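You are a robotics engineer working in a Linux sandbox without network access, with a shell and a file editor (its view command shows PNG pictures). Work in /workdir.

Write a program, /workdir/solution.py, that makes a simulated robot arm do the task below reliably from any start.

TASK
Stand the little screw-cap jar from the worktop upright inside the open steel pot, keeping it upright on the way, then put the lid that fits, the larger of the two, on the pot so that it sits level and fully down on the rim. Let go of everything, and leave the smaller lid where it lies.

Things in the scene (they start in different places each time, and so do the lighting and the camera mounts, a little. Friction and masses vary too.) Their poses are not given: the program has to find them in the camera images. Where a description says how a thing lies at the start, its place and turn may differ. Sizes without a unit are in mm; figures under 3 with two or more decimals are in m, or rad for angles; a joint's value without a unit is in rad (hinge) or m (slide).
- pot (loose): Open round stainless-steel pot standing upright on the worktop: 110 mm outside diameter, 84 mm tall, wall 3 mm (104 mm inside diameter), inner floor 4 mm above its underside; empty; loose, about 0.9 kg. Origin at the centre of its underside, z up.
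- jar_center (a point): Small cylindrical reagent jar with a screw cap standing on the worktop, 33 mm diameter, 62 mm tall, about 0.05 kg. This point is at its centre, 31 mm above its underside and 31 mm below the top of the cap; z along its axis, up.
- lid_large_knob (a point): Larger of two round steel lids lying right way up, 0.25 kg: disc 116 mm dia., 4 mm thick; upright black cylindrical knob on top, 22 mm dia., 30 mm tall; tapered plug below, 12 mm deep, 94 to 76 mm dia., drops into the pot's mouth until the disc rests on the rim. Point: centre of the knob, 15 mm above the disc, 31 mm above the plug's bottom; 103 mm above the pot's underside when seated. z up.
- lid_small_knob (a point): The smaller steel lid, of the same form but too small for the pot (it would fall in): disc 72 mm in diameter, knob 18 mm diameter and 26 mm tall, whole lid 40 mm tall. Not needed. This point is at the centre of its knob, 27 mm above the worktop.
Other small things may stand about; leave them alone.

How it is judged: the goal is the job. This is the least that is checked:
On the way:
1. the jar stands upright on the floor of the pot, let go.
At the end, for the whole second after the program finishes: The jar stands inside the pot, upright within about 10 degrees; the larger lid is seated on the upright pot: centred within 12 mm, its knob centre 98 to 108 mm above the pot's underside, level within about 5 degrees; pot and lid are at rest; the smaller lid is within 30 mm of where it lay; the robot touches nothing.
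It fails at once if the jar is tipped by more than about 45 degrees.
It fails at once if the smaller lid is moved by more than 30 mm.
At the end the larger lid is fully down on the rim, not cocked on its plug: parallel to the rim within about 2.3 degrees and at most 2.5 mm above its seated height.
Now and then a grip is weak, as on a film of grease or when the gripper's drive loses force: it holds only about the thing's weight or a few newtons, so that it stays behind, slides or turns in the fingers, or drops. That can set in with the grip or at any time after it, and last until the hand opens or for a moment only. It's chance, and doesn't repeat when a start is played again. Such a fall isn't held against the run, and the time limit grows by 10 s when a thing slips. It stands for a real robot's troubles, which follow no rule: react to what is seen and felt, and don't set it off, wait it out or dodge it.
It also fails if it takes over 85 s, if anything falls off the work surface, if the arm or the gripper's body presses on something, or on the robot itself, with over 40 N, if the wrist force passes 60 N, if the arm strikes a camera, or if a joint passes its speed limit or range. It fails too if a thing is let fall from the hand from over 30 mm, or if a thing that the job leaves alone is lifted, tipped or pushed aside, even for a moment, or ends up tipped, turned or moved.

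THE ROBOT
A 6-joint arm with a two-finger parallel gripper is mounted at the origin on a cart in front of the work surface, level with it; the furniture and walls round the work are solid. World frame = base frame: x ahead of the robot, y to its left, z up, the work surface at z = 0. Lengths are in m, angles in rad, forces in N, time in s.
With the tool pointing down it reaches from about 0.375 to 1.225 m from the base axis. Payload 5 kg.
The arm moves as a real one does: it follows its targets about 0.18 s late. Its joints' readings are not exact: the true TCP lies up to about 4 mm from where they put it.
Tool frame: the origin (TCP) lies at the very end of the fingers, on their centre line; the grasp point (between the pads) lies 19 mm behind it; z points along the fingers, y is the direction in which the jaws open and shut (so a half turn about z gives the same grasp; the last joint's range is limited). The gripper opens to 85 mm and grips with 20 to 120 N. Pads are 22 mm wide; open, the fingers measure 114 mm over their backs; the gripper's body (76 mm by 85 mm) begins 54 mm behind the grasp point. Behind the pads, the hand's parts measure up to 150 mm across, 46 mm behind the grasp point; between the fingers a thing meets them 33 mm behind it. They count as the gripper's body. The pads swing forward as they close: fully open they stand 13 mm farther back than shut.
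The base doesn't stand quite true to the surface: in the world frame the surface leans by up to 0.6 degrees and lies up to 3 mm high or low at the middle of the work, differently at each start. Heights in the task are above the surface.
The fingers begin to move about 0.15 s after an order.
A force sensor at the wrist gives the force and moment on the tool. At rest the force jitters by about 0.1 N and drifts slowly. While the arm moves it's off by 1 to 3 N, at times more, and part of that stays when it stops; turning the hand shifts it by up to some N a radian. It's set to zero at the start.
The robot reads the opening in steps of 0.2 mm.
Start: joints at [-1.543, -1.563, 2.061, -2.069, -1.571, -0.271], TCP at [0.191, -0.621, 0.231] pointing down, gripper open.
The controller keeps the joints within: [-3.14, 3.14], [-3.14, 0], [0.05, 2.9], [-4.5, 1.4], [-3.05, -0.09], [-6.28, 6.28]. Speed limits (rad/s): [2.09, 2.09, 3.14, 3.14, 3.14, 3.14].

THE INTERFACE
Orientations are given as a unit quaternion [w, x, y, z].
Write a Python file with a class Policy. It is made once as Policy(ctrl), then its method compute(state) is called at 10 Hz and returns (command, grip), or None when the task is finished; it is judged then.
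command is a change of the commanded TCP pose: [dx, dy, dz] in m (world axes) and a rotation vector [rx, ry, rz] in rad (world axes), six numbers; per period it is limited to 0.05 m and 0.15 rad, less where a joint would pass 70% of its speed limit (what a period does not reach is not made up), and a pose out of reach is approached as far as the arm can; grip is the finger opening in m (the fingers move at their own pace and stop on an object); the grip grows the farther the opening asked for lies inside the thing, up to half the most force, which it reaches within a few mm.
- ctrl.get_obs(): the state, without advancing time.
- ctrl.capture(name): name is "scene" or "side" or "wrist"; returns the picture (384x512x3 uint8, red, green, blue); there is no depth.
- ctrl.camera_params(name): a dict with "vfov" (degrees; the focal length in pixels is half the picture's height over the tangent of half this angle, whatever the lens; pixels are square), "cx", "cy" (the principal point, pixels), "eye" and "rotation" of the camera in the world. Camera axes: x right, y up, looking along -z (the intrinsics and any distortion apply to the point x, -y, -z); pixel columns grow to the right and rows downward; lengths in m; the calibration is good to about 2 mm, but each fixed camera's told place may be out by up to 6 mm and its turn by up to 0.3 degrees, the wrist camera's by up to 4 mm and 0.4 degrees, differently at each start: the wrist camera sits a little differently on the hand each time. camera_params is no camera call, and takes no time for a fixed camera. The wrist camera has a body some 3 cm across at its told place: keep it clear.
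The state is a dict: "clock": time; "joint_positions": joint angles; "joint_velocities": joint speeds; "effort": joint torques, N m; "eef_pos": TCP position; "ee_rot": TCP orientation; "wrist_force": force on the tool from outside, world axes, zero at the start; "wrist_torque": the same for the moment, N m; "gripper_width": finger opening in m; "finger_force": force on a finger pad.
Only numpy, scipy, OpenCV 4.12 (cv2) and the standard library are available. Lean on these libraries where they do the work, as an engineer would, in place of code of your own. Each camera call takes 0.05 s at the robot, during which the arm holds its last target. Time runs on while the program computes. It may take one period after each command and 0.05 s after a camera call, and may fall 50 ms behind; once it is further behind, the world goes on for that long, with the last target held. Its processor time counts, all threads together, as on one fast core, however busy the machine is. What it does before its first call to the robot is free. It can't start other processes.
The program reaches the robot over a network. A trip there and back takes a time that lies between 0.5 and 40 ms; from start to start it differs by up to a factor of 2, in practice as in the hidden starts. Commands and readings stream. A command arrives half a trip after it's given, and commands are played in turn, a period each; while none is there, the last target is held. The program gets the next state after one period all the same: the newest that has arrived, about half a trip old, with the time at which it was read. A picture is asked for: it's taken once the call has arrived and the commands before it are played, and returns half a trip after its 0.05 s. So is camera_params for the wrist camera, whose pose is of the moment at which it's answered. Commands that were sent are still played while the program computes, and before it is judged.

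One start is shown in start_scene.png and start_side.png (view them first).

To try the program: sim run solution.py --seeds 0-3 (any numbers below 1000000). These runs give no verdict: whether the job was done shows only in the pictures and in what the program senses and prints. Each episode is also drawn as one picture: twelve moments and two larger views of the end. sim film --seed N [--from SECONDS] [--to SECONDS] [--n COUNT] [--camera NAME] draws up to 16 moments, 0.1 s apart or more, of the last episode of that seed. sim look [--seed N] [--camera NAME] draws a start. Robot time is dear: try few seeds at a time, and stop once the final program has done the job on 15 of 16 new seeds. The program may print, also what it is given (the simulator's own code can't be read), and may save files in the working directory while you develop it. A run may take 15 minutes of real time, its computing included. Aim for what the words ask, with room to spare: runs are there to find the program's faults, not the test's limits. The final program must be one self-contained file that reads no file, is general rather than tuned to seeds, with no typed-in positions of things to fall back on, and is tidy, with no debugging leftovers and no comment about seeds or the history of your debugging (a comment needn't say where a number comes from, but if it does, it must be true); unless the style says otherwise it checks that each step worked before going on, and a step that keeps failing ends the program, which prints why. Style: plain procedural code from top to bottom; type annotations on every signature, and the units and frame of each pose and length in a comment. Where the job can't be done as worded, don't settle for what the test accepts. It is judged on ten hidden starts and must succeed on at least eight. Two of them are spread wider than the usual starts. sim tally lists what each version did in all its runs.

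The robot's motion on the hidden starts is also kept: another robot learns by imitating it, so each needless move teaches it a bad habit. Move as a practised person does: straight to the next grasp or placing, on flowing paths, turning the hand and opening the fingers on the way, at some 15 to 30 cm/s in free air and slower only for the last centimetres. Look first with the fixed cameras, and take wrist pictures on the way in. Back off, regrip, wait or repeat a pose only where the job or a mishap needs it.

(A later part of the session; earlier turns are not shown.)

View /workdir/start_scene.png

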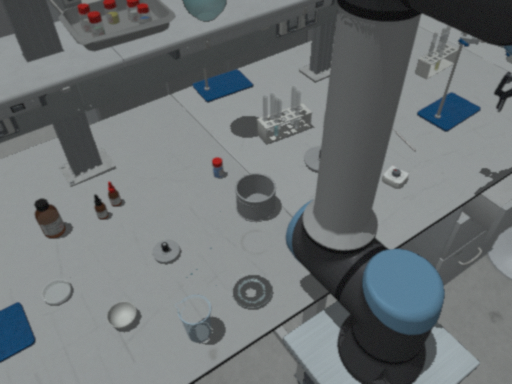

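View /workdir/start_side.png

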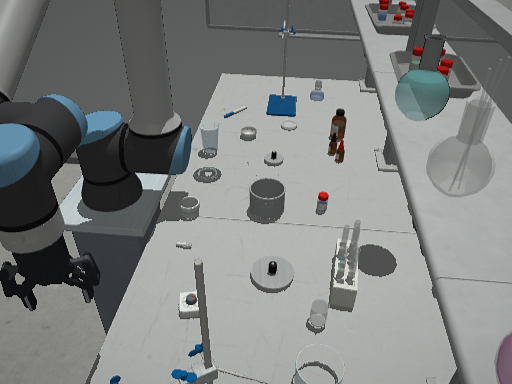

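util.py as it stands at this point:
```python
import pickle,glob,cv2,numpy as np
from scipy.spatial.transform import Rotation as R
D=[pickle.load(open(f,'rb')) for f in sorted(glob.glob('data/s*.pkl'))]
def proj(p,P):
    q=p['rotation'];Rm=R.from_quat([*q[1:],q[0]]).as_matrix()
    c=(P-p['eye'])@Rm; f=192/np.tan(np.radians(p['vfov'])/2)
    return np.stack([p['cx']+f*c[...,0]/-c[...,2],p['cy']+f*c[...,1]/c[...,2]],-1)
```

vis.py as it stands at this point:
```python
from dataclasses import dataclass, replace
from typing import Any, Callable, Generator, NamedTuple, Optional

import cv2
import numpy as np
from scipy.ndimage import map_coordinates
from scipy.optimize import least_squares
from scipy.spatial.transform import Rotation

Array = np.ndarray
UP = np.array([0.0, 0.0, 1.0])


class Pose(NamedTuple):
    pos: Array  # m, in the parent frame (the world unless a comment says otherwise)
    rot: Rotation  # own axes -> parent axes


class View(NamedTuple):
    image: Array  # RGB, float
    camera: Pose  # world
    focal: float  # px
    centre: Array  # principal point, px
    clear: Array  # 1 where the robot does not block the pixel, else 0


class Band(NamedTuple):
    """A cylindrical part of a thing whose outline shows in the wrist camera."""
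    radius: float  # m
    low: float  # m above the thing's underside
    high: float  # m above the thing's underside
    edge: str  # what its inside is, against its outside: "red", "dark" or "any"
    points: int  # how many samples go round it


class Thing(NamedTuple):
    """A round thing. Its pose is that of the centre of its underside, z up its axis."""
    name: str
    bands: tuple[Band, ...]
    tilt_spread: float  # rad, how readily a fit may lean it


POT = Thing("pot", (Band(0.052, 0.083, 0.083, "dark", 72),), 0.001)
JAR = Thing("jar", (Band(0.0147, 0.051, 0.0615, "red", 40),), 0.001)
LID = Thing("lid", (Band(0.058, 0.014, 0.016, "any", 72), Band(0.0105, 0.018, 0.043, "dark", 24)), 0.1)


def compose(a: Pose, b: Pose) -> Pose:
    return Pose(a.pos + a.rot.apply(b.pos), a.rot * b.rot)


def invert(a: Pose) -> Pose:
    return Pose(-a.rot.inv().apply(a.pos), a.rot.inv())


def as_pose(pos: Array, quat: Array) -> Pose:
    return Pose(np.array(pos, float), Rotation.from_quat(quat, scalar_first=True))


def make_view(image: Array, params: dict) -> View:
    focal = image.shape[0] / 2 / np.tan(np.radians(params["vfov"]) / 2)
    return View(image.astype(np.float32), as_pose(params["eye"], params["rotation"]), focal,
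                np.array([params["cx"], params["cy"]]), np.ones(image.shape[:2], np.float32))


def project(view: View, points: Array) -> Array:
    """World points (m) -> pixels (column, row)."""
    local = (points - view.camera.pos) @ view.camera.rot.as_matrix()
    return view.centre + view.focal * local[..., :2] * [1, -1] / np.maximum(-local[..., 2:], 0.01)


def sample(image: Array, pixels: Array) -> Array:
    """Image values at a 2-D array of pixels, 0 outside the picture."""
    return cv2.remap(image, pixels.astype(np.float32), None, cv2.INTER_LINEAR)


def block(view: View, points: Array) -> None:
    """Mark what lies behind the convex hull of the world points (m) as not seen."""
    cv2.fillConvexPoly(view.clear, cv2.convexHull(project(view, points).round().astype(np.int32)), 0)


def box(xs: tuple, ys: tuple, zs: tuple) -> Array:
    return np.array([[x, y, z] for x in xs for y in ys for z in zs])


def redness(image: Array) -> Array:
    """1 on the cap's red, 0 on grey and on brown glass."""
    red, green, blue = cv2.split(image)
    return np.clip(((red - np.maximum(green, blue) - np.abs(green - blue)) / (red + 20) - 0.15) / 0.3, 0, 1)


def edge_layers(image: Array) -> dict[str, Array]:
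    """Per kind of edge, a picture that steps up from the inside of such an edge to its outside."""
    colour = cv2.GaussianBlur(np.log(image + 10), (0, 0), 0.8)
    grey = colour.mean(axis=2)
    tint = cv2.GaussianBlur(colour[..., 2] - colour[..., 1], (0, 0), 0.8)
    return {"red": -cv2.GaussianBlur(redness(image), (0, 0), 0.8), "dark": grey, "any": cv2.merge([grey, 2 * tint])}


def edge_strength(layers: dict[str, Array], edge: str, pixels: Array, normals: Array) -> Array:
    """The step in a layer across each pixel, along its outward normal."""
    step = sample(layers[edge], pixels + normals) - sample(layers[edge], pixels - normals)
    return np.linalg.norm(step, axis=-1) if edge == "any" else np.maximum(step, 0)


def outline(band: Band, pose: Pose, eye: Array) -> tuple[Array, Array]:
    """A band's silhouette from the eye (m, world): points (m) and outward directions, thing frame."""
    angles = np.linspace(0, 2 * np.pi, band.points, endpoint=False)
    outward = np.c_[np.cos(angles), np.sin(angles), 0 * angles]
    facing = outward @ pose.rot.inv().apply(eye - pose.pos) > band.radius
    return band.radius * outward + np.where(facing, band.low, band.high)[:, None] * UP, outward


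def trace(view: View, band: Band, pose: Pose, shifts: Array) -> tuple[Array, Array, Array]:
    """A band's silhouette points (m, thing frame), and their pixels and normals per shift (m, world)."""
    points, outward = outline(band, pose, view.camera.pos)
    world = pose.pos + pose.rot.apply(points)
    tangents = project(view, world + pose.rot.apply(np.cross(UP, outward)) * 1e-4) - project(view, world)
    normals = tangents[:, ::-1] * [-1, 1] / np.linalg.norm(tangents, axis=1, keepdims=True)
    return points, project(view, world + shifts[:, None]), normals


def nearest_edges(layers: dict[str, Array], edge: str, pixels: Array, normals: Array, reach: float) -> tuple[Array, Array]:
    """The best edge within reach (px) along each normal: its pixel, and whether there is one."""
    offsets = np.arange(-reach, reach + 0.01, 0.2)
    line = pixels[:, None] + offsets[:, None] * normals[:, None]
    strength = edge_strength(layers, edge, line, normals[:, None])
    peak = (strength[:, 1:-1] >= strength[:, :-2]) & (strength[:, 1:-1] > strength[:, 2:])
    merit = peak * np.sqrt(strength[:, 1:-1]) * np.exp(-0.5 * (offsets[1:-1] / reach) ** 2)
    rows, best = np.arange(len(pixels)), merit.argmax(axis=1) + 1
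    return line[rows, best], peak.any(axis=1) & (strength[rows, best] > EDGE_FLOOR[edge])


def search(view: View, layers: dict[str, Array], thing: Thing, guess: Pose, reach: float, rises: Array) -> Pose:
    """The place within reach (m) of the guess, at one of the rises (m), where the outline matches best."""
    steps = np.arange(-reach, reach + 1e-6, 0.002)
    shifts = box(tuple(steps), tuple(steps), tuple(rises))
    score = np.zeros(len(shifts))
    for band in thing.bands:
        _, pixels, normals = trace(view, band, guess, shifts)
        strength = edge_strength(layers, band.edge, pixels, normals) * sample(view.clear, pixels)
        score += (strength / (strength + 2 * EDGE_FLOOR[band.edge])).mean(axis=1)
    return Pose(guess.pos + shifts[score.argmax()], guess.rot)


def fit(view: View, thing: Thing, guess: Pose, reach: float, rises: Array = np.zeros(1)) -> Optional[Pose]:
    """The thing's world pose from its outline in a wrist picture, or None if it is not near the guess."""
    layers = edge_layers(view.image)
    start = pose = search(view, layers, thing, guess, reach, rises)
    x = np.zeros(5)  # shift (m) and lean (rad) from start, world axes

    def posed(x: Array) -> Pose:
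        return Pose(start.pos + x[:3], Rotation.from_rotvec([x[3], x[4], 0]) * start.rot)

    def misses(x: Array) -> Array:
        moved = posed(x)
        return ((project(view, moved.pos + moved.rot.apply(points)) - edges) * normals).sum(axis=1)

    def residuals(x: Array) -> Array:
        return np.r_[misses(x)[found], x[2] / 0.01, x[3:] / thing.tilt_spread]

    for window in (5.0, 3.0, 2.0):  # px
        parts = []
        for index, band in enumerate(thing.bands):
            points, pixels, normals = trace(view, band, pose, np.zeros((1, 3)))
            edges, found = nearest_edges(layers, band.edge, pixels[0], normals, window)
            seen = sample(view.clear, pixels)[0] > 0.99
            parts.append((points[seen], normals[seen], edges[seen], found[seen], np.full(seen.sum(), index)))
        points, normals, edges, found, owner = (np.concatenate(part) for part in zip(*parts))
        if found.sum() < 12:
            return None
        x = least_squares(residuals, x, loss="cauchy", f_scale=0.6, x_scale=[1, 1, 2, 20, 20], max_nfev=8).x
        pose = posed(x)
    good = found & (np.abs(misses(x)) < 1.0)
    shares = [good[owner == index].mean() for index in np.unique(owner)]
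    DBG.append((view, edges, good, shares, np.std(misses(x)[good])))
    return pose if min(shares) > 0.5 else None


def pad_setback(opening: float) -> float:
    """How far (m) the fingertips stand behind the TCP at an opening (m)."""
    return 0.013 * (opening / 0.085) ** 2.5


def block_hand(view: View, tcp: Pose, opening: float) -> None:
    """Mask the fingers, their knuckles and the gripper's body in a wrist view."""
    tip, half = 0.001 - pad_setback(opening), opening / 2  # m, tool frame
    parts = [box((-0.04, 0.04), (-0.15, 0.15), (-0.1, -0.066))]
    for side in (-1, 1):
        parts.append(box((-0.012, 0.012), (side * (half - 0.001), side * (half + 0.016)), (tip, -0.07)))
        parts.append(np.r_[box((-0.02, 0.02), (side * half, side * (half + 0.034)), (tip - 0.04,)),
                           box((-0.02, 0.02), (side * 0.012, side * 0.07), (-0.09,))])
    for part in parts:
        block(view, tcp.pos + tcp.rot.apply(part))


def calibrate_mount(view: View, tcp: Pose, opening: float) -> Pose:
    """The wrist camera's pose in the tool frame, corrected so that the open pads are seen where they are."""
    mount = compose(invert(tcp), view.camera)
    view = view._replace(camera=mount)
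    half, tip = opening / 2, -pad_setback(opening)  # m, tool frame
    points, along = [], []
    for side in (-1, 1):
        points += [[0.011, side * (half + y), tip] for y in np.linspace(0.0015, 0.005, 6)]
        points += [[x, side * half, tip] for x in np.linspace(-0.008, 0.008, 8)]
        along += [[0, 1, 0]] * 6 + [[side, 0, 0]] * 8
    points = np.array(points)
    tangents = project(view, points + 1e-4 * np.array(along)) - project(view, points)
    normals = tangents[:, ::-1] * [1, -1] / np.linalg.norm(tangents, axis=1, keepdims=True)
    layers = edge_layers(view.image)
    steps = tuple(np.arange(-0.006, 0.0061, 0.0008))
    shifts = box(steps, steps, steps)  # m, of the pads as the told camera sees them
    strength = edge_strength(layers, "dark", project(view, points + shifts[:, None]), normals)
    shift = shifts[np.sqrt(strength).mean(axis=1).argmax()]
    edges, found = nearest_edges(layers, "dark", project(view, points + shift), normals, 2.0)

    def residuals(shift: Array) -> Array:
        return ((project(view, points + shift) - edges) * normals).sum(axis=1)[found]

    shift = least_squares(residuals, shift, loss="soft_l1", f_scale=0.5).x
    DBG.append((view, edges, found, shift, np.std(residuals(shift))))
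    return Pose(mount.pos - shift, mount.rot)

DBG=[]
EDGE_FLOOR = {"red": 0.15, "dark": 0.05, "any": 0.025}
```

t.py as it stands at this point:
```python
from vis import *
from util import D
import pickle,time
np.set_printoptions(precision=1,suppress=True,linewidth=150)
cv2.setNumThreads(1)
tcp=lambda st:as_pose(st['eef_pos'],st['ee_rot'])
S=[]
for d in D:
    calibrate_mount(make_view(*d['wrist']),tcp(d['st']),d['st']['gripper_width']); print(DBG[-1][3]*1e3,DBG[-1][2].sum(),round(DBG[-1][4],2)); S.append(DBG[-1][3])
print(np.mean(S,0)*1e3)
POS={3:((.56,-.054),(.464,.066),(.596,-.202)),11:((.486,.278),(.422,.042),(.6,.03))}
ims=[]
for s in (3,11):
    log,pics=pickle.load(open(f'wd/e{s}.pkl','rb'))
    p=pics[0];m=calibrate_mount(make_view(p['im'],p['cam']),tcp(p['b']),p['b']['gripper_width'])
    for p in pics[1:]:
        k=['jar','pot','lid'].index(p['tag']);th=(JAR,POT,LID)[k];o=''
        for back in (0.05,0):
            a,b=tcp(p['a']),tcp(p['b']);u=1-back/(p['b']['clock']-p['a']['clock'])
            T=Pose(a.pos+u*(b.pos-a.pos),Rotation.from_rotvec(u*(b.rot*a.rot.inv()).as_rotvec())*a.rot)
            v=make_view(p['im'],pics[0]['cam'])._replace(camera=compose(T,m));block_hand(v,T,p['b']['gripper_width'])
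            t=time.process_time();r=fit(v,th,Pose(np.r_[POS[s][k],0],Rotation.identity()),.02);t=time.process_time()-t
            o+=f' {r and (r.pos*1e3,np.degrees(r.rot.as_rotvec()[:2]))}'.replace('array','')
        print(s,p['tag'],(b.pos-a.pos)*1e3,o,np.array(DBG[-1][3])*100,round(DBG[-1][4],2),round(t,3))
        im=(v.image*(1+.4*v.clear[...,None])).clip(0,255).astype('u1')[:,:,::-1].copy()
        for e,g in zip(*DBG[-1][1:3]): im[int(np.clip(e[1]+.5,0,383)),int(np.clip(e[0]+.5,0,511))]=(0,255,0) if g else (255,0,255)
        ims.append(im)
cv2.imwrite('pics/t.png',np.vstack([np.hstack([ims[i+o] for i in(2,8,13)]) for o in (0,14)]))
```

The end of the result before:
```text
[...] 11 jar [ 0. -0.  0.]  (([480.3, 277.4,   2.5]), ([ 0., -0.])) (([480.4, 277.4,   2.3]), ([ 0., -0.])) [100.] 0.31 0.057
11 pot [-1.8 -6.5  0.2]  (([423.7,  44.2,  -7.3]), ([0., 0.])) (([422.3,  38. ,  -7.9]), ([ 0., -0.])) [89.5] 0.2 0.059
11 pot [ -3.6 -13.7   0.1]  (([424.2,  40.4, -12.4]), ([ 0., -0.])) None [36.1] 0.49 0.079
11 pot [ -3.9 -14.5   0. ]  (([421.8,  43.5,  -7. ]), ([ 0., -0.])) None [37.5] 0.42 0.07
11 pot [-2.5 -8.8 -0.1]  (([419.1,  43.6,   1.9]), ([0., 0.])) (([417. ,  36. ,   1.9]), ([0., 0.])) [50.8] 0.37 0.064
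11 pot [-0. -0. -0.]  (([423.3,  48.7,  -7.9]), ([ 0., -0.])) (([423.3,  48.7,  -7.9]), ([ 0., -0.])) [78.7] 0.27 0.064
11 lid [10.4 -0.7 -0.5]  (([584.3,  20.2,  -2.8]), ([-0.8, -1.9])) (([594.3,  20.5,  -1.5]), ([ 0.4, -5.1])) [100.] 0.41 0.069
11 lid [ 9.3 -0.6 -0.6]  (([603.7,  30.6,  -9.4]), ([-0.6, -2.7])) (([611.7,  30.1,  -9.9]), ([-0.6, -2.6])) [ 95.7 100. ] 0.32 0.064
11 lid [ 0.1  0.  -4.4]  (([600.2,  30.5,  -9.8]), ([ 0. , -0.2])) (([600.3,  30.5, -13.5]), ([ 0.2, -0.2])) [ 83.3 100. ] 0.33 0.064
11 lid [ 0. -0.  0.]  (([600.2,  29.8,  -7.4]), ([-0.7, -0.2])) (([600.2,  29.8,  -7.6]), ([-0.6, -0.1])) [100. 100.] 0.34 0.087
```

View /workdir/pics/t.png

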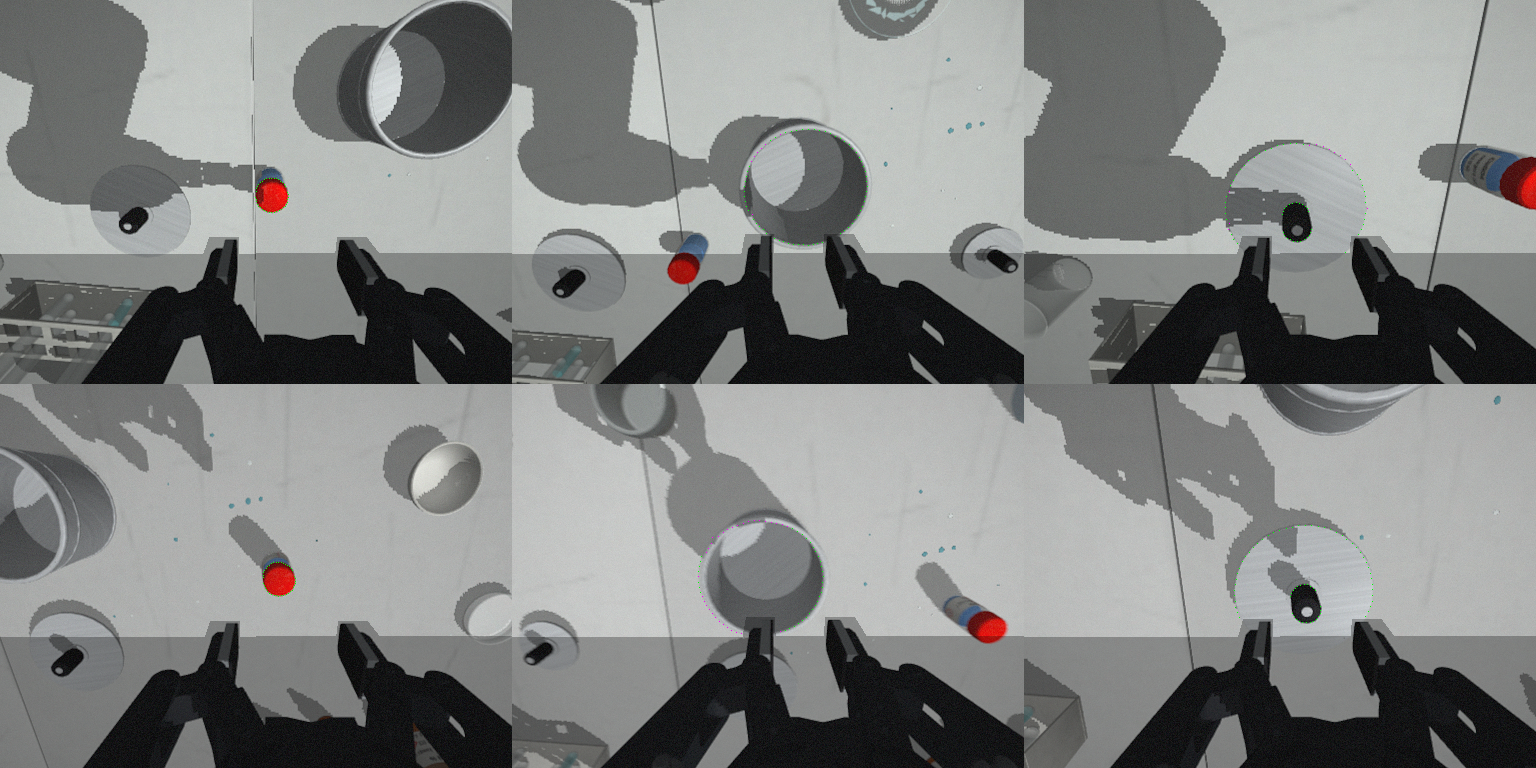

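```bash
cd /workdir; cat > solution.py <<'E'
"""Stand the jar in the pot, then seat the larger lid on the pot.

The fixed cameras find the things to within a centimetre. The wrist camera, calibrated on the
fingertips, refines each place on the way in and checks each step. Things are set down by feel.

Units are m, rad, N and s. Poses are in the world (base) frame unless a comment says otherwise.
"""
from dataclasses import dataclass, field
from typing import Any, Generator, NamedTuple, Optional

import cv2
import numpy as np
from scipy.optimize import least_squares
from scipy.spatial.transform import Rotation

Array = np.ndarray
Command = tuple[Array, float]  # change of the TCP pose (m, rad, world axes) and finger opening (m)
Steps = Generator[Command, None, Any]


class Pose(NamedTuple):
    pos: Array  # m, parent frame
    rot: Rotation  # own axes -> parent axes


class View(NamedTuple):
    image: Array  # RGB, 0 to 255
    camera: Pose  # world
    focal: float  # px
    centre: Array  # principal point, px
    clear: Array  # per pixel: 1, or 0 where something known is in the way


class Band(NamedTuple):
    """A cylindrical part of a thing whose outline shows in the wrist camera."""
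    radius: float  # m, as it shows in pictures
    low: float  # m above the thing's underside
    high: float  # m above the thing's underside
    edge: str  # its inside against its outside: "red", "dark", "bright" or "any"
    points: int  # samples round it


class Thing(NamedTuple):
    """A round thing. Its frame lies at the centre of its underside, z up its axis."""
    name: str
    bands: tuple[Band, ...]
    width: float = 0.0  # m, where it is gripped
    grip_height: float = 0.0  # m, of the TCP above its underside when gripped
    rest_height: float = 0.0  # m, of its underside above the pot's when in place
    open_to_take: float = 0.0  # m, finger opening
    open_to_leave: float = 0.0  # m, finger opening


@dataclass
class Arm:
    ctrl: Any
    lens: dict  # the wrist camera's parameters
    mount: Pose  # wrist camera, tool frame
    target: Pose  # commanded TCP, world
    opening: float  # m, commanded
    path: list[Pose] = field(default_factory=list)  # TCP targets still to send, one a period, world


class GiveUp(Exception):
    """A step keeps failing."""


POT = Thing("pot", (Band(0.052, 0.083, 0.083, "dark", 72), Band(0.056, 0.083, 0.083, "bright", 72)))
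JAR = Thing("jar", (Band(0.0153, 0.051, 0.0615, "red", 40),), 0.033, 0.040, 0.004, 0.060, 0.045)
LID = Thing("lid", (Band(0.058, 0.014, 0.016, "any", 72), Band(0.0105, 0.018, 0.043, "dark", 24)),
            0.022, 0.023, 0.072, 0.050, 0.045)
POT_RADIUS, POT_HEIGHT = 0.055, 0.084  # m

PERIOD = 0.1  # s
EXPOSURE = 0.05  # s, from a picture's moment to the end of its call
SPEED, ACCELERATION = 0.28, 0.6  # m/s and m/s^2, of the TCP
TURN_RATE = 1.3  # rad/s, of the hand
CREEP = 0.01  # m/s, while feeling for contact
CONTACT = 4.0  # N, rise in upward force that counts as contact
RIM_CLEARANCE = 0.03  # m, under a carried thing; more than it can slide without dropping
INNER_REACH = 0.41  # m from the base axis, which paths keep outside
SQUEEZE = 0.010  # m, how far inside a thing the fingers are sent
TRIES = 4

CELL = 0.0025  # m, of the map on which the fixed cameras' evidence is gathered
MAP_ORIGIN = np.array([0.30, -0.60])  # m, world x and y of its first cell
MAP_SHAPE = (220, 480)  # cells along world x and y
EDGE_FLOOR = {"red": 0.15, "dark": 0.05, "bright": 0.03, "any": 0.025}  # weakest step that counts
UP = np.array([0.0, 0.0, 1.0])
LEVEL = Rotation.identity()


# ---- Geometry ----

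def compose(a: Pose, b: Pose) -> Pose:
    return Pose(a.pos + a.rot.apply(b.pos), a.rot * b.rot)


def invert(a: Pose) -> Pose:
    return Pose(-a.rot.inv().apply(a.pos), a.rot.inv())


def between(a: Pose, b: Pose, share: float) -> Pose:
    turn = (b.rot * a.rot.inv()).as_rotvec()
    return Pose(a.pos + share * (b.pos - a.pos), Rotation.from_rotvec(share * turn) * a.rot)


def as_pose(pos: Array, quat: Array) -> Pose:
    return Pose(np.array(pos, float), Rotation.from_quat(quat, scalar_first=True))


def tcp_of(state: dict) -> Pose:
    return as_pose(state["eef_pos"], state["ee_rot"])


def lattice(xs: Any, ys: Any, zs: Any) -> Array:
    return np.stack(np.meshgrid(xs, ys, zs), axis=-1).reshape(-1, 3)


def ease(share: Array) -> Array:
    share = np.clip(share, 0, 1)
    return share * share * (3 - 2 * share)


def lean(pose: Pose) -> float:
    """The angle (rad) between a thing's axis and the world's vertical."""
    return float(np.arccos(np.clip(pose.rot.apply(UP)[2], -1, 1)))


def pad_setback(opening: float) -> float:
    """How far (m) the fingertips stand behind the TCP at an opening (m)."""
    return 0.013 * (max(opening, 0.0) / 0.085) ** 2.5


# ---- Pictures ----

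def make_view(image: Array, params: dict) -> View:
    focal = image.shape[0] / 2 / np.tan(np.radians(params["vfov"]) / 2)
    return View(image.astype(np.float32), as_pose(params["eye"], params["rotation"]), focal,
                np.array([params["cx"], params["cy"]]), np.ones(image.shape[:2], np.float32))


def project(view: View, points: Array) -> Array:
    """World points (m) -> pixels (column, row)."""
    local = (points - view.camera.pos) @ view.camera.rot.as_matrix()
    return view.centre + view.focal * local[..., :2] * [1, -1] / np.maximum(-local[..., 2:], 0.01)


def sample(image: Array, pixels: Array) -> Array:
    """The picture's values at a 2-D array of pixels; 0 outside it."""
    return cv2.remap(image, pixels.astype(np.float32), None, cv2.INTER_LINEAR)


def block(view: View, points: Array) -> None:
    """Mark the convex hull of the world points (m) as being in the way."""
    cv2.fillConvexPoly(view.clear, cv2.convexHull(project(view, points).round().astype(np.int32)), 0)


def blur(image: Array, sigma: float) -> Array:
    return cv2.GaussianBlur(image, (0, 0), sigma)


def redness(image: Array) -> Array:
    """1 on the red of the jar's cap, 0 on grey and on brown glass."""
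    red, green, blue = cv2.split(image)
    return np.clip(((red - np.maximum(green, blue) - np.abs(green - blue)) / (red + 20) - 0.15) / 0.3, 0, 1)


def grey_and_tint(image: Array) -> tuple[Array, Array]:
    """Log brightness and blue-against-green tint; steps in both are independent of the light level."""
    red, green, blue = cv2.split(cv2.log(image + 10))
    return (red + green + blue) / 3, blur(2 * (blue - green), 0.8)


# ---- Finding things with the fixed cameras ----

def block_arm(view: View, state: dict) -> None:
    """Mask the arm, taken as thick rods between its joints."""
    base, lift = state["joint_positions"][:2]
    ahead, left = np.array([np.cos(base), np.sin(base), 0]), np.array([-np.sin(base), np.cos(base), 0])
    shoulder = 0.181 * UP + 0.176 * left  # m, world, as are the next three
    elbow = shoulder + 0.613 * (np.cos(lift) * ahead - np.sin(lift) * UP)
    hand = state["eef_pos"] + 0.06 * UP
    wrist = hand + 0.25 * UP
    angles = np.linspace(0, 2 * np.pi, 12, endpoint=False)
    disc = view.camera.rot.apply(np.c_[np.cos(angles), np.sin(angles), 0 * angles])
    for a, b, radius in ((0.181 * UP, shoulder, 0.09), (shoulder, elbow, 0.068), (hand, wrist, 0.07),
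                         (elbow - 0.137 * left, wrist - 0.12 * ahead - 0.135 * left, 0.06)):
        block(view, np.r_[a + radius * disc, b + radius * disc])


def on_map(view: View, layer: Array, height: float) -> Array:
    """A layer of the picture, laid out on the map as if all of it lay at one height (m, world)."""
    cells = np.float32([[0, 0], [400, 0], [400, 200], [0, 200]])  # column (along y), row (along x)
    pixels = project(view, np.c_[MAP_ORIGIN + CELL * cells[:, ::-1], np.full(4, height)])
    return cv2.warpPerspective(layer, cv2.getPerspectiveTransform(cells, np.float32(pixels)), MAP_SHAPE[::-1],
                               flags=cv2.INTER_LINEAR | cv2.WARP_INVERSE_MAP, borderMode=cv2.BORDER_REPLICATE)


def ring_map(view: View, layers: tuple, radius: float, height: float, near_half: bool = False) -> Array:
    """Per cell, how much of a level circle (radius in m, height in m, world) round it shows as an edge."""
    xx = yy = xy = 0
    for layer in layers:
        flat = blur(on_map(view, layer, height), 0.7)
        gx, gy = cv2.Sobel(flat, -1, 1, 0, scale=1 / 8), cv2.Sobel(flat, -1, 0, 1, scale=1 / 8)
        xx, yy, xy = xx + gx * gx, yy + gy * gy, xy + gx * gy
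    energy = xx + yy + 0.012 ** 2
    size = int(radius / CELL) + 3
    rows, columns = np.mgrid[-size:size + 1, -size:size + 1].astype(np.float32)
    weight = np.exp(-0.5 * ((np.hypot(rows, columns) - radius / CELL) / 0.7) ** 2)
    if near_half:
        to_eye = view.camera.pos[:2] - MAP_ORIGIN - CELL * np.array(MAP_SHAPE) / 2  # m, world axes
        weight *= rows * to_eye[0] + columns * to_eye[1] > 0
    weight /= weight.sum()
    doubled = 2 * np.arctan2(rows, columns)
    return np.maximum(cv2.filter2D((xx - yy) / energy, -1, weight * np.cos(doubled))
                      + cv2.filter2D(2 * xy / energy, -1, weight * np.sin(doubled)), 0)


def evidence(view: View, thing: Thing) -> tuple[Array, Array]:
    """Per cell: how well the thing standing there matches the picture (0 to 1), and how clear the view is."""
    if thing is JAR:
        height = 0.057  # m, world: the cap
        red = on_map(view, redness(view.image), height)
        score = np.clip(2 * cv2.blur(red, (9, 9)) - 1, 0, 1) * 0.8
    elif thing is LID:
        height = 0.031  # m, world: the knob
        grey, tint = grey_and_tint(view.image)
        dark_spots = cv2.morphologyEx(grey, cv2.MORPH_BLACKHAT, np.ones((13, 13), np.uint8))
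        knob = np.clip(blur(on_map(view, dark_spots, height), 1.6) / 0.45, 0, 1)
        score = knob * ring_map(view, (grey, tint), 0.058, 0.015)
    else:
        height = POT_HEIGHT
        layers = grey_and_tint(view.image)[:1]
        score = np.sqrt(ring_map(view, layers, 0.054, height) * ring_map(view, layers, POT_RADIUS, 0.002, True))
    return score, blur(on_map(view, view.clear, height), 5)


def fixed_views(ctrl: Any) -> list[View]:
    views = [make_view(ctrl.capture(name), ctrl.camera_params(name)) for name in ("scene", "side")]
    for view in views:
        block_arm(view, ctrl.get_obs())
    return views


def block_pot(views: list[View], pot: Pose) -> None:
    angles = np.linspace(0, 2 * np.pi, 16, endpoint=False)
    foot = pot.pos + POT_RADIUS * np.c_[np.cos(angles), np.sin(angles), 0 * angles]  # m, world
    for view in views:
        block(view, np.r_[foot, foot + POT_HEIGHT * UP])


def survey(views: list[View], thing: Thing) -> Optional[Pose]:
    """The place on the worktop where the cameras that can see it agree best, or None."""
    total, weight = 0, 0.3
    for view in views:
        score, clear = evidence(view, thing)
        total += clear * cv2.dilate(score, np.ones((5, 5), np.uint8))  # slack for the cameras' own errors
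        weight += clear
    _, best, _, (column, row) = cv2.minMaxLoc(blur(total / weight, 1.2))
    return Pose(np.r_[MAP_ORIGIN + CELL * np.array([row, column]), 0.0], LEVEL) if best > 0.25 else None


# ---- Measuring with the wrist camera ----

def edge_layers(image: Array, edges: set[str]) -> dict[str, Array]:
    """Per kind of edge, a picture that steps up from such an edge's inside to its outside."""
    if edges == {"red"}:
        return {"red": -blur(redness(image), 0.8)}
    grey, tint = grey_and_tint(blur(image, 0.8))
    return {"dark": grey, "bright": -grey, "any": cv2.merge([grey, tint])}


def edge_strength(layers: dict[str, Array], edge: str, pixels: Array, normals: Array) -> Array:
    """The step in a layer across each pixel, along its outward normal."""
    rise = sample(layers[edge], pixels + normals) - sample(layers[edge], pixels - normals)
    return np.hypot(rise[..., 0], rise[..., 1]) if edge == "any" else np.maximum(rise, 0)


def nearest_edges(layers: dict[str, Array], edge: str, pixels: Array, normals: Array,
                  reach: float) -> tuple[Array, Array]:
    """The best edge within reach (px) along each normal: its pixel, and whether there is one."""
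    offsets = np.arange(-reach, reach + 0.01, 0.2)
    lines = pixels[:, None] + offsets[:, None] * normals[:, None]
    strength = edge_strength(layers, edge, lines, normals[:, None])
    peaks = (strength[:, 1:-1] >= strength[:, :-2]) & (strength[:, 1:-1] > strength[:, 2:])
    merit = peaks * np.sqrt(strength[:, 1:-1]) * np.exp(-0.5 * (offsets[1:-1] / reach) ** 2)
    rows, best = np.arange(len(pixels)), merit.argmax(axis=1) + 1
    return lines[rows, best], peaks.any(axis=1) & (strength[rows, best] > EDGE_FLOOR[edge])


def image_normals(view: View, points: Array, along: Array) -> Array:
    """Unit normals in the picture of an outline through points (m, world), to the right of its run."""
    run = project(view, points + 1e-4 * along) - project(view, points)
    return run[:, ::-1] * [-1, 1] / np.linalg.norm(run, axis=1, keepdims=True)


def silhouette(view: View, band: Band, pose: Pose) -> tuple[Array, Array]:
    """A band's outline for a thing at a pose: points (m, thing frame) and outward normals in the picture."""
    angles = np.linspace(0, 2 * np.pi, band.points, endpoint=False)
    outward = np.c_[np.cos(angles), np.sin(angles), 0 * angles]
    facing = outward @ pose.rot.inv().apply(view.camera.pos - pose.pos) > band.radius
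    points = band.radius * outward + np.where(facing, band.low, band.high)[:, None] * UP
    return points, image_normals(view, pose.pos + pose.rot.apply(points), pose.rot.apply(np.cross(UP, outward)))


def search(view: View, layers: dict[str, Array], thing: Thing, guess: Pose, shifts: Array) -> Pose:
    """The guess, moved by that one of the shifts (m, world axes) which matches the picture best."""
    score = np.zeros(len(shifts))
    for band in thing.bands:
        points, normals = silhouette(view, band, guess)
        pixels = project(view, guess.pos + guess.rot.apply(points[::2]) + shifts[:, None])
        strength = edge_strength(layers, band.edge, pixels, normals[::2]) * sample(view.clear, pixels)
        score += (strength / (strength + 2 * EDGE_FLOOR[band.edge])).mean(axis=1)
    return Pose(guess.pos + shifts[score.argmax()], guess.rot)


def fit(view: View, thing: Thing, guess: Pose, reach: float, rises: tuple = (-0.005, 0.0, 0.005),
        lean_spread: float = 0.001) -> Optional[Pose]:
    """The thing's pose from its outline in a wrist picture, or None if it isn't there.

    It is sought within reach (m) sideways of the guess and at the rises (m) above it, and is
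    expected to lean from the guess by about lean_spread (rad).
    """
    layers = edge_layers(view.image, {band.edge for band in thing.bands})
    steps = np.arange(-reach, reach + 1e-6, 0.002)
    start = pose = search(view, layers, thing, guess, lattice(steps, steps, rises))
    change = np.zeros(5)  # from start: shift (m) and lean (rad), world axes

    def changed(x: Array) -> Pose:
        return Pose(start.pos + x[:3], Rotation.from_rotvec([x[3], x[4], 0]) * start.rot)

    def misses(x: Array) -> Array:
        moved = changed(x)
        return ((project(view, moved.pos + moved.rot.apply(points)) - edges) * normals).sum(axis=1)

    def residuals(x: Array) -> Array:
        return np.r_[misses(x)[found], x[2] / 0.01, x[3:] / lean_spread]

    for window in (4.0, 3.0, 2.0):  # px
        parts = []
        for index, band in enumerate(thing.bands):
            points, normals = silhouette(view, band, pose)
            pixels = project(view, pose.pos + pose.rot.apply(points))
            edges, found = nearest_edges(layers, band.edge, pixels, normals, window)
            seen = sample(view.clear, pixels[None])[0] > 0.99
            parts.append((points[seen], normals[seen], edges[seen], found[seen], np.full(seen.sum(), index)))
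        points, normals, edges, found, owner = (np.concatenate(part) for part in zip(*parts))
        if found.sum() < 0.25 * thing.bands[0].points:
            return None
        change = least_squares(residuals, change, loss="cauchy", f_scale=0.6, max_nfev=5,
                               x_scale=[0.001, 0.001, 0.002, lean_spread, lean_spread]).x
        pose = changed(change)
    close = found & (np.abs(misses(change)) < 1.0)
    return pose if min(close[owner == index].mean() for index in np.unique(owner)) > 0.45 else None


def block_hand(view: View, tcp: Pose, opening: float) -> None:
    """Mask the fingers, their links and the gripper's body in a wrist view; the opening is in m."""
    tip, half = 0.001 - pad_setback(opening), opening / 2  # m, tool frame, as are the parts
    parts = [lattice((-0.03, 0.032), (-0.06, 0.06), (-0.1, -0.091))]
    for side in (-1, 1):
        parts.append(lattice((-0.012, 0.012), (side * (half - 0.001), side * (half + 0.016)), (tip, -0.06)))
        parts.append(np.r_[lattice((-0.02, 0.02), (side * half, side * (half + 0.034)), (tip - 0.043,)),
                           lattice((-0.02, 0.02), (side * 0.012, side * 0.07), (-0.095,))])
    for part in parts:
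        block(view, tcp.pos + tcp.rot.apply(part))


def calibrate_mount(view: View, tcp: Pose, opening: float) -> Pose:
    """The wrist camera's pose in the tool frame, shifted so that the open pads show where they are."""
    mount = compose(invert(tcp), view.camera)
    view = view._replace(camera=mount)
    half, tip = opening / 2, -pad_setback(opening)  # m, tool frame, as are the points
    points, along = [], []
    for side in (-1, 1):
        points += [[0.011, side * (half + y), tip] for y in np.linspace(0.0015, 0.005, 6)]
        points += [[x, side * half, tip] for x in np.linspace(-0.008, 0.008, 8)]
        along += [[0, -1, 0]] * 6 + [[-side, 0, 0]] * 8
    points = np.array(points)
    normals = image_normals(view, points, np.array(along))
    layers = edge_layers(view.image, {"dark"})
    steps = np.arange(-0.007, 0.0071, 0.001)
    shifts = lattice(steps, steps, steps)  # m, tool axes: where the pads seem to be, less where they are
    strength = edge_strength(layers, "dark", project(view, points + shifts[:, None]), normals)
    shift = shifts[np.sqrt(strength).mean(axis=1).argmax()]
    edges, found = nearest_edges(layers, "dark", project(view, points + shift), normals, 2.5)
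    if found.mean() < 0.7:
        print("The fingertips don't show clearly: using the wrist camera's told place.")
        return mount

    def residuals(x: Array) -> Array:
        return ((project(view, points + x) - edges) * normals).sum(axis=1)[found]

    return Pose(mount.pos - least_squares(residuals, shift, loss="soft_l1", f_scale=0.5).x, mount.rot)


# ---- Paths ----

def rounded(corners: list[Array], blends: list[float]) -> Array:
    """Close-set points (m, world) along a polyline, each inner corner rounded over up to its blend (m)."""
    share = np.linspace(0, 1, 25)[:, None]
    legs = np.maximum(np.linalg.norm(np.diff(corners, axis=0), axis=1), 1e-6)
    room = np.r_[legs[0], legs[1:-1] / 2, legs[-1]]
    points = [corners[0][None]]
    for i, blend in enumerate(blends):
        before, corner, after = corners[i:i + 3]
        entry = corner + (before - corner) * min(blend, room[i]) / legs[i]
        leave = corner + (after - corner) * min(blend, room[i + 1]) / legs[i + 1]
        points.append((1 - share) ** 2 * entry + 2 * share * (1 - share) * corner + share ** 2 * leave)
    points = np.concatenate(points + [corners[-1][None]])
    length = np.r_[0, np.cumsum(np.linalg.norm(np.diff(points, axis=0), axis=1))]
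    even = np.linspace(0, length[-1], max(int(length[-1] / 0.002), 4))
    return np.stack([np.interp(even, length, axis) for axis in points.T], axis=1)


def set_path(arm: Arm, points: Array, goal_rot: Rotation, turn_from: float, turn_until: float,
             end_speed: float) -> None:
    """Time evenly spaced points (m, world) into the arm's path, which ends at end_speed (m/s).

    The hand turns between turn_from (m) after the path's start and turn_until (m) before its end.
    """
    gap = max(np.linalg.norm(np.diff(points, axis=0), axis=1).mean(), 1e-6)
    done = gap * np.arange(len(points))
    left = done[-1] - done
    turn = (goal_rot * arm.target.rot.inv()).as_rotvec()
    turn_from, turn_until = min(turn_from, 0.4 * done[-1]), min(turn_until, 0.4 * done[-1])
    turned = ease((done - turn_from) / (done[-1] - turn_from - turn_until))
    curvature = np.linalg.norm(np.gradient(np.gradient(points, axis=0), axis=0), axis=1) / gap ** 2
    speed = np.minimum.reduce([np.full(len(points), SPEED), np.sqrt(1.5 * ACCELERATION / (curvature + 1e-6)),
                               TURN_RATE * gap / (np.linalg.norm(turn) * np.gradient(turned) + 1e-9),
                               0.025 + 4.0 * left])
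    speed[0], speed[-1] = 0.0, end_speed
    speed = np.sqrt((speed ** 2 + 2 * ACCELERATION * np.abs(done[:, None] - done)).min(axis=1))
    clock = np.r_[0, np.cumsum(2 * gap / (speed[1:] + speed[:-1]))]
    ticks = np.linspace(0, clock[-1], int(np.ceil(clock[-1] / PERIOD)) + 1)[1:]
    places = np.stack([np.interp(ticks, clock, axis) for axis in points.T], axis=1)
    rots = Rotation.from_rotvec(np.interp(ticks, clock, turned)[:, None] * turn) * arm.target.rot
    arm.path = [Pose(place, rots[i]) for i, place in enumerate(places)]


def plan_hop(arm: Arm, goal: Pose, height: float, up_blend: float, down_blend: float,
             end_speed: float = 0.0) -> None:
    """Plan a flowing path up to a height (m, world), across and down to the goal; blends are in m."""
    start = arm.target.pos
    first, last = np.r_[start[:2], max(start[2], height)], np.r_[goal.pos[:2], max(goal.pos[2], height)]
    corners, blends = [start, first, last, goal.pos], [up_blend, down_blend]
    chord = last - first
    share = -first[:2] @ chord[:2] / max(chord[:2] @ chord[:2], 1e-9)
    nearest = first + share * chord  # m, world: where the crossing comes closest to the base axis
    radius = np.linalg.norm(nearest[:2])
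    if 0.1 < share < 0.9 and radius < INNER_REACH:
        corners.insert(2, np.r_[nearest[:2] * (INNER_REACH + 0.6 * (INNER_REACH - radius)) / radius, nearest[2]])
        blends.insert(1, 0.25)
    if np.linalg.norm(chord) < 0.02:
        corners, blends = [start, (first + last) / 2, goal.pos], [min(up_blend, down_blend)]
    set_path(arm, rounded(corners, blends), goal.rot, first[2] - start[2], last[2] - goal.pos[2] + 0.03, end_speed)


def plan_line(arm: Arm, goal: Pose, end_speed: float = 0.0) -> None:
    """Plan a straight path to the goal."""
    set_path(arm, rounded([arm.target.pos, goal.pos], []), goal.rot, 0.0, 0.0, end_speed)


def bend(arm: Arm, goal: Pose) -> None:
    """Ease the rest of the path over so that it ends at a better-known goal."""
    end = arm.path[-1]
    shift, turn = goal.pos - end.pos, (goal.rot * end.rot.inv()).as_rotvec()
    ticks = np.arange(1, len(arm.path) + 1)
    early, late = ease(ticks / min(len(ticks), 5)), ease(ticks / len(ticks))
    arm.path = [Pose(pose.pos + shift * [a, a, b], Rotation.from_rotvec(a * turn) * pose.rot)
                for pose, a, b in zip(arm.path, early, late)]


def to_go(arm: Arm) -> float:
    """The length (m) of the rest of the path."""
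    return float(np.linalg.norm(np.diff([arm.target.pos] + [pose.pos for pose in arm.path], axis=0), axis=1).sum())


# ---- Acting ----

def step(arm: Arm) -> Steps:
    """Spend one period: on the path's next pose, or holding still when there is none."""
    old = arm.target
    if arm.path:
        arm.target = arm.path.pop(0)
    yield np.r_[arm.target.pos - old.pos, (arm.target.rot * old.rot.inv()).as_rotvec()], arm.opening


def holds(arm: Arm, thing: Thing) -> bool:
    return abs(arm.ctrl.get_obs()["gripper_width"] - thing.width) < 0.005


def glide(arm: Arm, remaining: float = 0.0, load: Optional[Thing] = None) -> Steps:
    """Follow the path until no more than remaining (m) is left. False, at once, if the load is lost."""
    while arm.path and (remaining == 0 or to_go(arm) > remaining):
        if load and not holds(arm, load):
            return False
        yield from step(arm)
    return True


def settle(arm: Arm) -> Steps:
    """Finish the path and let the arm catch up."""
    yield from glide(arm)
    for _ in range(6):
        if np.linalg.norm(arm.ctrl.get_obs()["eef_pos"] - arm.target.pos) < 0.002:
            break
        yield from step(arm)


def look(arm: Arm) -> Steps:
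    """Take a wrist picture without stopping. Returns its view and the TCP's pose at its moment."""
    before = arm.ctrl.get_obs()
    image = arm.ctrl.capture("wrist")
    after = arm.ctrl.get_obs()
    if arm.path:
        yield from step(arm)
    tcp = between(tcp_of(before), tcp_of(after), 1 - EXPOSURE / max(after["clock"] - before["clock"], EXPOSURE))
    view = make_view(image, arm.lens)._replace(camera=compose(tcp, arm.mount))
    block_hand(view, tcp, before["gripper_width"])
    return view, tcp


def hand_turn(place: Array, pot: Pose, thing: Thing) -> Rotation:
    """The hand's orientation for taking a thing at a place (m, world).

    The low-hanging wrist camera faces the robot, away from the back of the bench, and the hand
    turns from there only as far as the fingers need to clear the pot.
    """
    half_size = np.array([0.02, thing.open_to_take / 2 + 0.034])  # m, tool x and y, at the knuckles
    options = []
    for yaw in np.radians(np.arange(-90, 91, 10)):
        rot = Rotation.from_euler("xz", [np.pi, np.pi + yaw])
        outside = np.maximum(np.abs(rot.inv().apply(pot.pos - place)[:2]) - half_size, 0)
        room = np.linalg.norm(outside) - POT_RADIUS  # m
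        options.append((abs(yaw) + 200 * max(0.015 - room, 0), rot))
    return min(options, key=lambda option: option[0])[1]


def grasp_pose(thing: Thing, pose: Pose, turn: Rotation) -> Pose:
    """The TCP's pose for gripping a thing at a pose, with the hand leaning as the thing does."""
    return compose(pose, Pose(thing.grip_height * UP, turn))


def plan_approach(arm: Arm, thing: Thing, pose: Pose, turn: Rotation) -> None:
    grasp = grasp_pose(thing, pose, turn)
    plan_hop(arm, grasp, max(POT_HEIGHT + 0.06, grasp.pos[2] + 0.06), 0.05, 0.06)


def take(arm: Arm, thing: Thing, pose: Pose, turn: Rotation) -> Steps:
    """Fly the planned approach, correcting it by sight, and grip. Returns the thing's pose, or None."""
    arm.opening = thing.open_to_take
    seen = False
    for remaining in (0.15, 0.06):  # m of path
        yield from glide(arm, remaining)
        view, _ = yield from look(arm)
        found = fit(view, thing, pose, 0.008 if seen else 0.022)
        if found:
            pose, seen = found, True
            bend(arm, grasp_pose(thing, pose, turn))
    if not seen:
        print(f"The {thing.name} isn't where it was expected.")
        return None
    yield from glide(arm)
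    arm.opening = thing.width - SQUEEZE
    for _ in range(15):
        yield from step(arm)
        if holds(arm, thing) and arm.ctrl.get_obs()["finger_force"] > 10:
            return pose
    print(f"No firm grip on the {thing.name}.")
    return None


def touch_down(arm: Arm, thing: Thing, depth: float) -> Steps:
    """Creep down by at most depth (m) until the held thing is borne."""
    base = arm.ctrl.get_obs()["wrist_force"][2]
    for _ in range(int(depth / (CREEP * PERIOD))):
        state = arm.ctrl.get_obs()
        if state["wrist_force"][2] > base + CONTACT:
            arm.path = [Pose(np.r_[arm.target.pos[:2], state["eef_pos"][2]], arm.target.rot)]
            return
        arm.path = [Pose(arm.target.pos - CREEP * PERIOD * UP, arm.target.rot)]
        yield from step(arm)


def let_go(arm: Arm, opening: float) -> Steps:
    """Open the fingers to an opening (m), and wait until they are well on their way."""
    width = arm.ctrl.get_obs()["gripper_width"]
    arm.opening = opening
    for _ in range(12):
        yield from step(arm)
        if arm.ctrl.get_obs()["gripper_width"] > min(width + 0.005, opening - 0.002):
            return
    raise GiveUp("the fingers don't open")


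def place_pose(thing: Thing, held: Pose, pot: Pose, turn: Rotation) -> Pose:
    """The TCP's pose that has a thing, held at a pose in the tool frame, upright just above its place."""
    righting = Rotation.align_vectors([UP], [(turn * held.rot).apply(UP)])[0]
    rot = righting * turn if righting.magnitude() > 0.04 else turn
    return Pose(pot.pos + (thing.rest_height + 0.002) * UP - rot.apply(held.pos), rot)


def bring(arm: Arm, thing: Thing, pose: Pose, pot: Pose, turn: Rotation) -> Steps:
    """Carry the gripped thing from its pose to the pot and let go. Returns (success, the pot's pose)."""
    held = compose(invert(arm.target), pose)  # tool frame
    height = pot.pos[2] + POT_HEIGHT + RIM_CLEARANCE + thing.grip_height  # m, world
    plan_hop(arm, place_pose(thing, held, pot, turn), height, 0.055, 0.06 if thing is JAR else 0.025, CREEP)
    descent = height - arm.path[-1].pos[2]  # m
    for remaining in (to_go(arm) - 0.06, descent):
        if not (yield from glide(arm, remaining, thing)):
            return False, pot
        view, tcp = yield from look(arm)
        found = fit(view, thing, compose(tcp, held), 0.006, tuple(np.arange(-0.021, 0.004, 0.003)),
                    0.1 if thing is LID else 0.001)
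        if found:
            held = compose(invert(tcp), found)
        if thing is JAR and remaining == descent:
            pot = fit(view, POT, pot, 0.022) or pot
        bend(arm, place_pose(thing, held, pot, turn))
    if not (yield from glide(arm, 0.0, thing)):
        return False, pot
    yield from touch_down(arm, thing, 0.012)
    yield from let_go(arm, thing.open_to_leave)
    return True, pot


def do_task(ctrl: Any) -> Steps:
    state = ctrl.get_obs()
    lens = ctrl.camera_params("wrist")
    mount = calibrate_mount(make_view(ctrl.capture("wrist"), lens), tcp_of(state), state["gripper_width"])
    arm = Arm(ctrl, lens, mount, tcp_of(state), 0.085)
    views = fixed_views(ctrl)
    pot = survey(views, POT)
    block_pot(views, pot)
    jar, lid = survey(views, JAR), survey(views, LID)

    turn = hand_turn(jar.pos, pot, JAR)
    plan_approach(arm, JAR, jar, turn)
    jar = yield from take(arm, JAR, jar, turn)
    if not jar:
        return
    done, pot = yield from bring(arm, JAR, jar, pot, turn)
    if not done:
        return
    turn = hand_turn(lid.pos, pot, LID)
    plan_approach(arm, LID, lid, turn)
    yield from glide(arm, to_go(arm) - 0.08)
    view, _ = yield from look(arm)
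    pot = fit(view, POT, pot, 0.01) or pot
    fit(view, JAR, Pose(pot.pos + JAR.rest_height * UP, LEVEL), 0.02)
    lid = yield from take(arm, LID, lid, turn)
    if not lid:
        return
    done, pot = yield from bring(arm, LID, lid, pot, turn)
    plan_line(arm, Pose(arm.target.pos + 0.07 * UP, arm.target.rot))
    yield from glide(arm)
    view, _ = yield from look(arm)
    fit(view, LID, Pose(pot.pos + LID.rest_height * UP, LEVEL), 0.02, lean_spread=0.1)


class Policy:
    def __init__(self, ctrl: Any) -> None:
        cv2.setNumThreads(1)
        self.steps = do_task(ctrl)

    def compute(self, state: dict) -> Optional[Command]:
        try:
            return next(self.steps, None)
        except GiveUp as reason:
            print(f"Giving up: {reason}.")
            return None
E
cat > t.py <<'E'
from solution import *
import solution as S
from util import D
import pickle,time
np.set_printoptions(precision=1,suppress=True,linewidth=150)
cv2.setNumThreads(1)
def margins(views,thing):
    total,weight=0,.3;ss=[]
    for v in views:
        s,c=evidence(v,thing);s=cv2.dilate(s,np.ones((5,5),'u1'));total+=c*s;weight+=c;ss.append((s,c))
    T=blur(total/weight,1.2);_,b,_,(c,r)=cv2.minMaxLoc(T);cv2.circle(T,(c,r),14,0,-1);_,b2,_,(c2,r2)=cv2.minMaxLoc(T)
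    return f'{thing.name} {.3+r*CELL:.3f} {-.6+c*CELL:+.3f} {b:.2f}/{b2:.2f}@{.3+r2*CELL:.2f},{-.6+c2*CELL:+.2f} '+' '.join(f'{s[r,c]:.2f}*{k[r,c]:.1f}' for s,k in ss)
if __name__=='__main__':
  for d in D:
    views=[make_view(*d[n]) for n in('scene','side')]
    t=time.process_time()
    m=calibrate_mount(make_view(*d['wrist']),tcp_of(d['st']),d['st']['gripper_width'])
    for v in views: block_arm(v,d['st'])
    a=margins(views,POT);pot=survey(views,POT);block_pot(views,pot)
    print(a,'|',margins(views,JAR),'|',margins(views,LID),round(time.process_time()-t,2),m.pos*1e3)
  cv2.imwrite('pics/t.png',np.hstack([(v.image*(1+.5*v.clear[...,None]))[:,:,::-1] for v in views]))
  POS={3:((.56,-.054),(.464,.066),(.596,-.202)),11:((.486,.278),(.422,.042),(.6,.03))}
  for s in (3,11):
    log,pics=pickle.load(open(f'wd/e{s}.pkl','rb'))
    p=pics[0];m=calibrate_mount(make_view(p['im'],p['cam']),tcp_of(p['b']),p['b']['gripper_width'])
    for p in pics[1:]:
        k=['jar','pot','lid'].index(p['tag']);th=(JAR,POT,LID)[k]
        T=between(tcp_of(p['a']),tcp_of(p['b']),1-.05/(p['b']['clock']-p['a']['clock']))
        v=make_view(p['im'],pics[0]['cam'])._replace(camera=compose(T,m));block_hand(v,T,p['b']['gripper_width'])
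        t=time.process_time();r=fit(v,th,Pose(np.r_[POS[s][k],0],LEVEL),.022);t=time.process_time()-t
        print(s,p['tag'],r and r.pos*1e3,round(t,3))
  cv2.imwrite('pics/t2.png',(v.image*(1+.5*v.clear[...,None]))[:,:,::-1])
E
cp t.py surv.py; python3 t.py
```

View /workdir/pics/t.png

View /workdir/pics/t2.png

```text
pot 0.512 +0.060 0.71/0.29@0.49,+0.09 0.84*1.0 0.85*1.0 | jar 0.652 +0.172 0.67/0.38@0.76,+0.31 0.79*1.0 0.79*1.0 | lid 0.422 +0.293 0.69/0.16@0.42,+0.26 0.83*1.0 0.76*1.0 1.18 [  86.5  -14.4 -140.7]
pot 0.550 +0.073 0.66/0.20@0.77,-0.14 0.90*1.0 0.63*1.0 | jar 0.600 +0.345 0.69/0.28@0.76,+0.31 0.78*1.0 0.80*1.0 | lid 0.502 -0.105 0.64/0.23@0.34,-0.41 0.72*1.0 0.77*1.0 1.15 [  87.2  -18.3 -140.3]
pot 0.458 -0.045 0.68/0.19@0.56,-0.05 0.75*1.0 0.86*1.0 | jar 0.508 -0.362 0.61/0.36@0.77,+0.30 0.00*0.0 0.80*1.0 | lid 0.562 +0.052 0.71/0.25@0.36,-0.42 0.84*1.0 0.82*1.0 0.66 [  84.9  -17.2 -139.7]
pot 0.465 +0.068 0.61/0.18@0.77,-0.27 0.87*1.0 0.59*1.0 | jar 0.560 -0.052 0.67/0.39@0.76,+0.32 0.79*1.0 0.80*1.0 | lid 0.597 -0.202 0.53/0.19@0.60,-0.24 0.73*1.0 0.53*1.0 0.7 [  88.2  -17.7 -141.6]
pot 0.557 -0.080 0.79/0.21@0.68,-0.23 0.92*1.0 0.90*1.0 | jar 0.575 +0.155 0.69/0.35@0.76,+0.31 0.79*1.0 0.80*1.0 | lid 0.570 -0.287 0.64/0.18@0.62,+0.10 0.49*0.4 0.90*1.0 0.72 [  82.1  -18.1 -143.1]
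pot 0.440 -0.068 0.74/0.19@0.74,-0.34 0.80*1.0 0.91*1.0 | jar 0.698 -0.030 0.68/0.28@0.76,+0.31 0.77*1.0 0.80*1.0 | lid 0.537 +0.260 0.73/0.15@0.58,-0.23 0.87*1.0 0.83*1.0 0.68 [  84.3  -17.2 -144.7]
pot 0.453 -0.007 0.77/0.19@0.42,+0.02 0.90*1.0 0.87*1.0 | jar 0.573 +0.098 0.69/0.39@0.77,+0.31 0.78*1.0 0.80*1.0 | lid 0.562 -0.395 0.64/0.16@0.36,-0.40 0.00*0.0 0.84*1.0 0.66 [  84.8  -18.3 -138.3]
pot 0.460 +0.040 0.80/0.20@0.80,-0.11 0.94*1.0 0.90*1.0 | jar 0.585 -0.385 0.62/0.12@0.76,+0.31 0.00*0.0 0.80*1.0 | lid 0.677 -0.002 0.70/0.26@0.35,-0.41 0.77*1.0 0.83*1.0 0.69 [  84.8  -16.1 -140.4]
pot 0.492 -0.030 0.76/0.23@0.73,-0.12 0.90*1.0 0.86*1.0 | jar 0.595 -0.155 0.68/0.35@0.76,+0.31 0.77*1.0 0.80*1.0 | lid 0.647 +0.218 0.66/0.24@0.61,+0.03 0.77*1.0 0.75*1.0 0.65 [  85.1  -18.9 -140.7]
pot 0.438 +0.015 0.75/0.19@0.33,-0.39 0.87*1.0 0.87*1.0 | jar 0.617 +0.165 0.68/0.25@0.76,+0.32 0.77*1.0 0.80*1.0 | lid 0.477 -0.265 0.63/0.14@0.35,-0.43 0.01*0.0 0.82*1.0 0.67 [  87.6  -14.7 -143.4]
pot 0.480 +0.038 0.72/0.18@0.48,+0.07 0.90*1.0 0.83*1.0 | jar 0.623 -0.117 0.67/0.27@0.77,+0.30 0.77*1.0 0.80*1.0 | lid 0.605 -0.225 0.67/0.14@0.38,+0.42 0.76*1.0 0.80*1.0 0.66 [  85.8  -15.7 -139.9]
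pot 0.422 +0.042 0.59/0.19@0.45,-0.35 0.71*1.0 0.67*1.0 | jar 0.485 +0.278 0.68/0.38@0.76,+0.31 0.79*1.0 0.80*1.0 | lid 0.600 +0.030 0.51/0.27@0.35,-0.42 0.47*1.0 0.74*1.0 0.68 [  88.   -18.3 -142.1]
3 jar None 0.007
3 jar [557.3 -58.6  -2.5] 0.019
3 jar [557.5 -59.   -4.1] 0.018
3 jar [557.  -59.2  -3.8] 0.02
3 jar [556.8 -59.4  -3.3] 0.021
3 pot None 0.036
3 pot [459.1  66.7  -5.1] 0.038
3 pot None 0.037
3 pot None 0.038
3 pot None 0.035
3 lid [ 602.8 -215.6  -13.2] 0.034
3 lid [ 597.5 -210.7   -7. ] 0.031
3 lid [ 596.7 -207.7   -8.7] 0.033
3 lid [ 597.  -208.1   -6.8] 0.032
11 jar [484.1 280.1  -5.2] 0.02
11 jar [486.6 285.1 -11.9] 0.019
11 jar [484.8 278.8  -5.9] 0.018
11 jar [485.  278.6  -7.7] 0.019
11 jar [483.6 278.   -4.6] 0.019
11 pot [424.1  43.7  -9.5] 0.031
11 pot None 0.033
11 pot None 0.033
11 pot None 0.033
11 pot [424.   48.8  -9.7] 0.033
11 lid [604.8  31.4 -11. ] 0.029
11 lid [602.8  31.  -11. ] 0.03
11 lid [600.4  30.5 -11. ] 0.03
11 lid [600.3  30.1  -8.6] 0.029
[ WARN:0@9.847] global loadsave.cpp:1063 imwrite_ Unsupported depth image for selected encoder is fallbacked to CV_8U.
```

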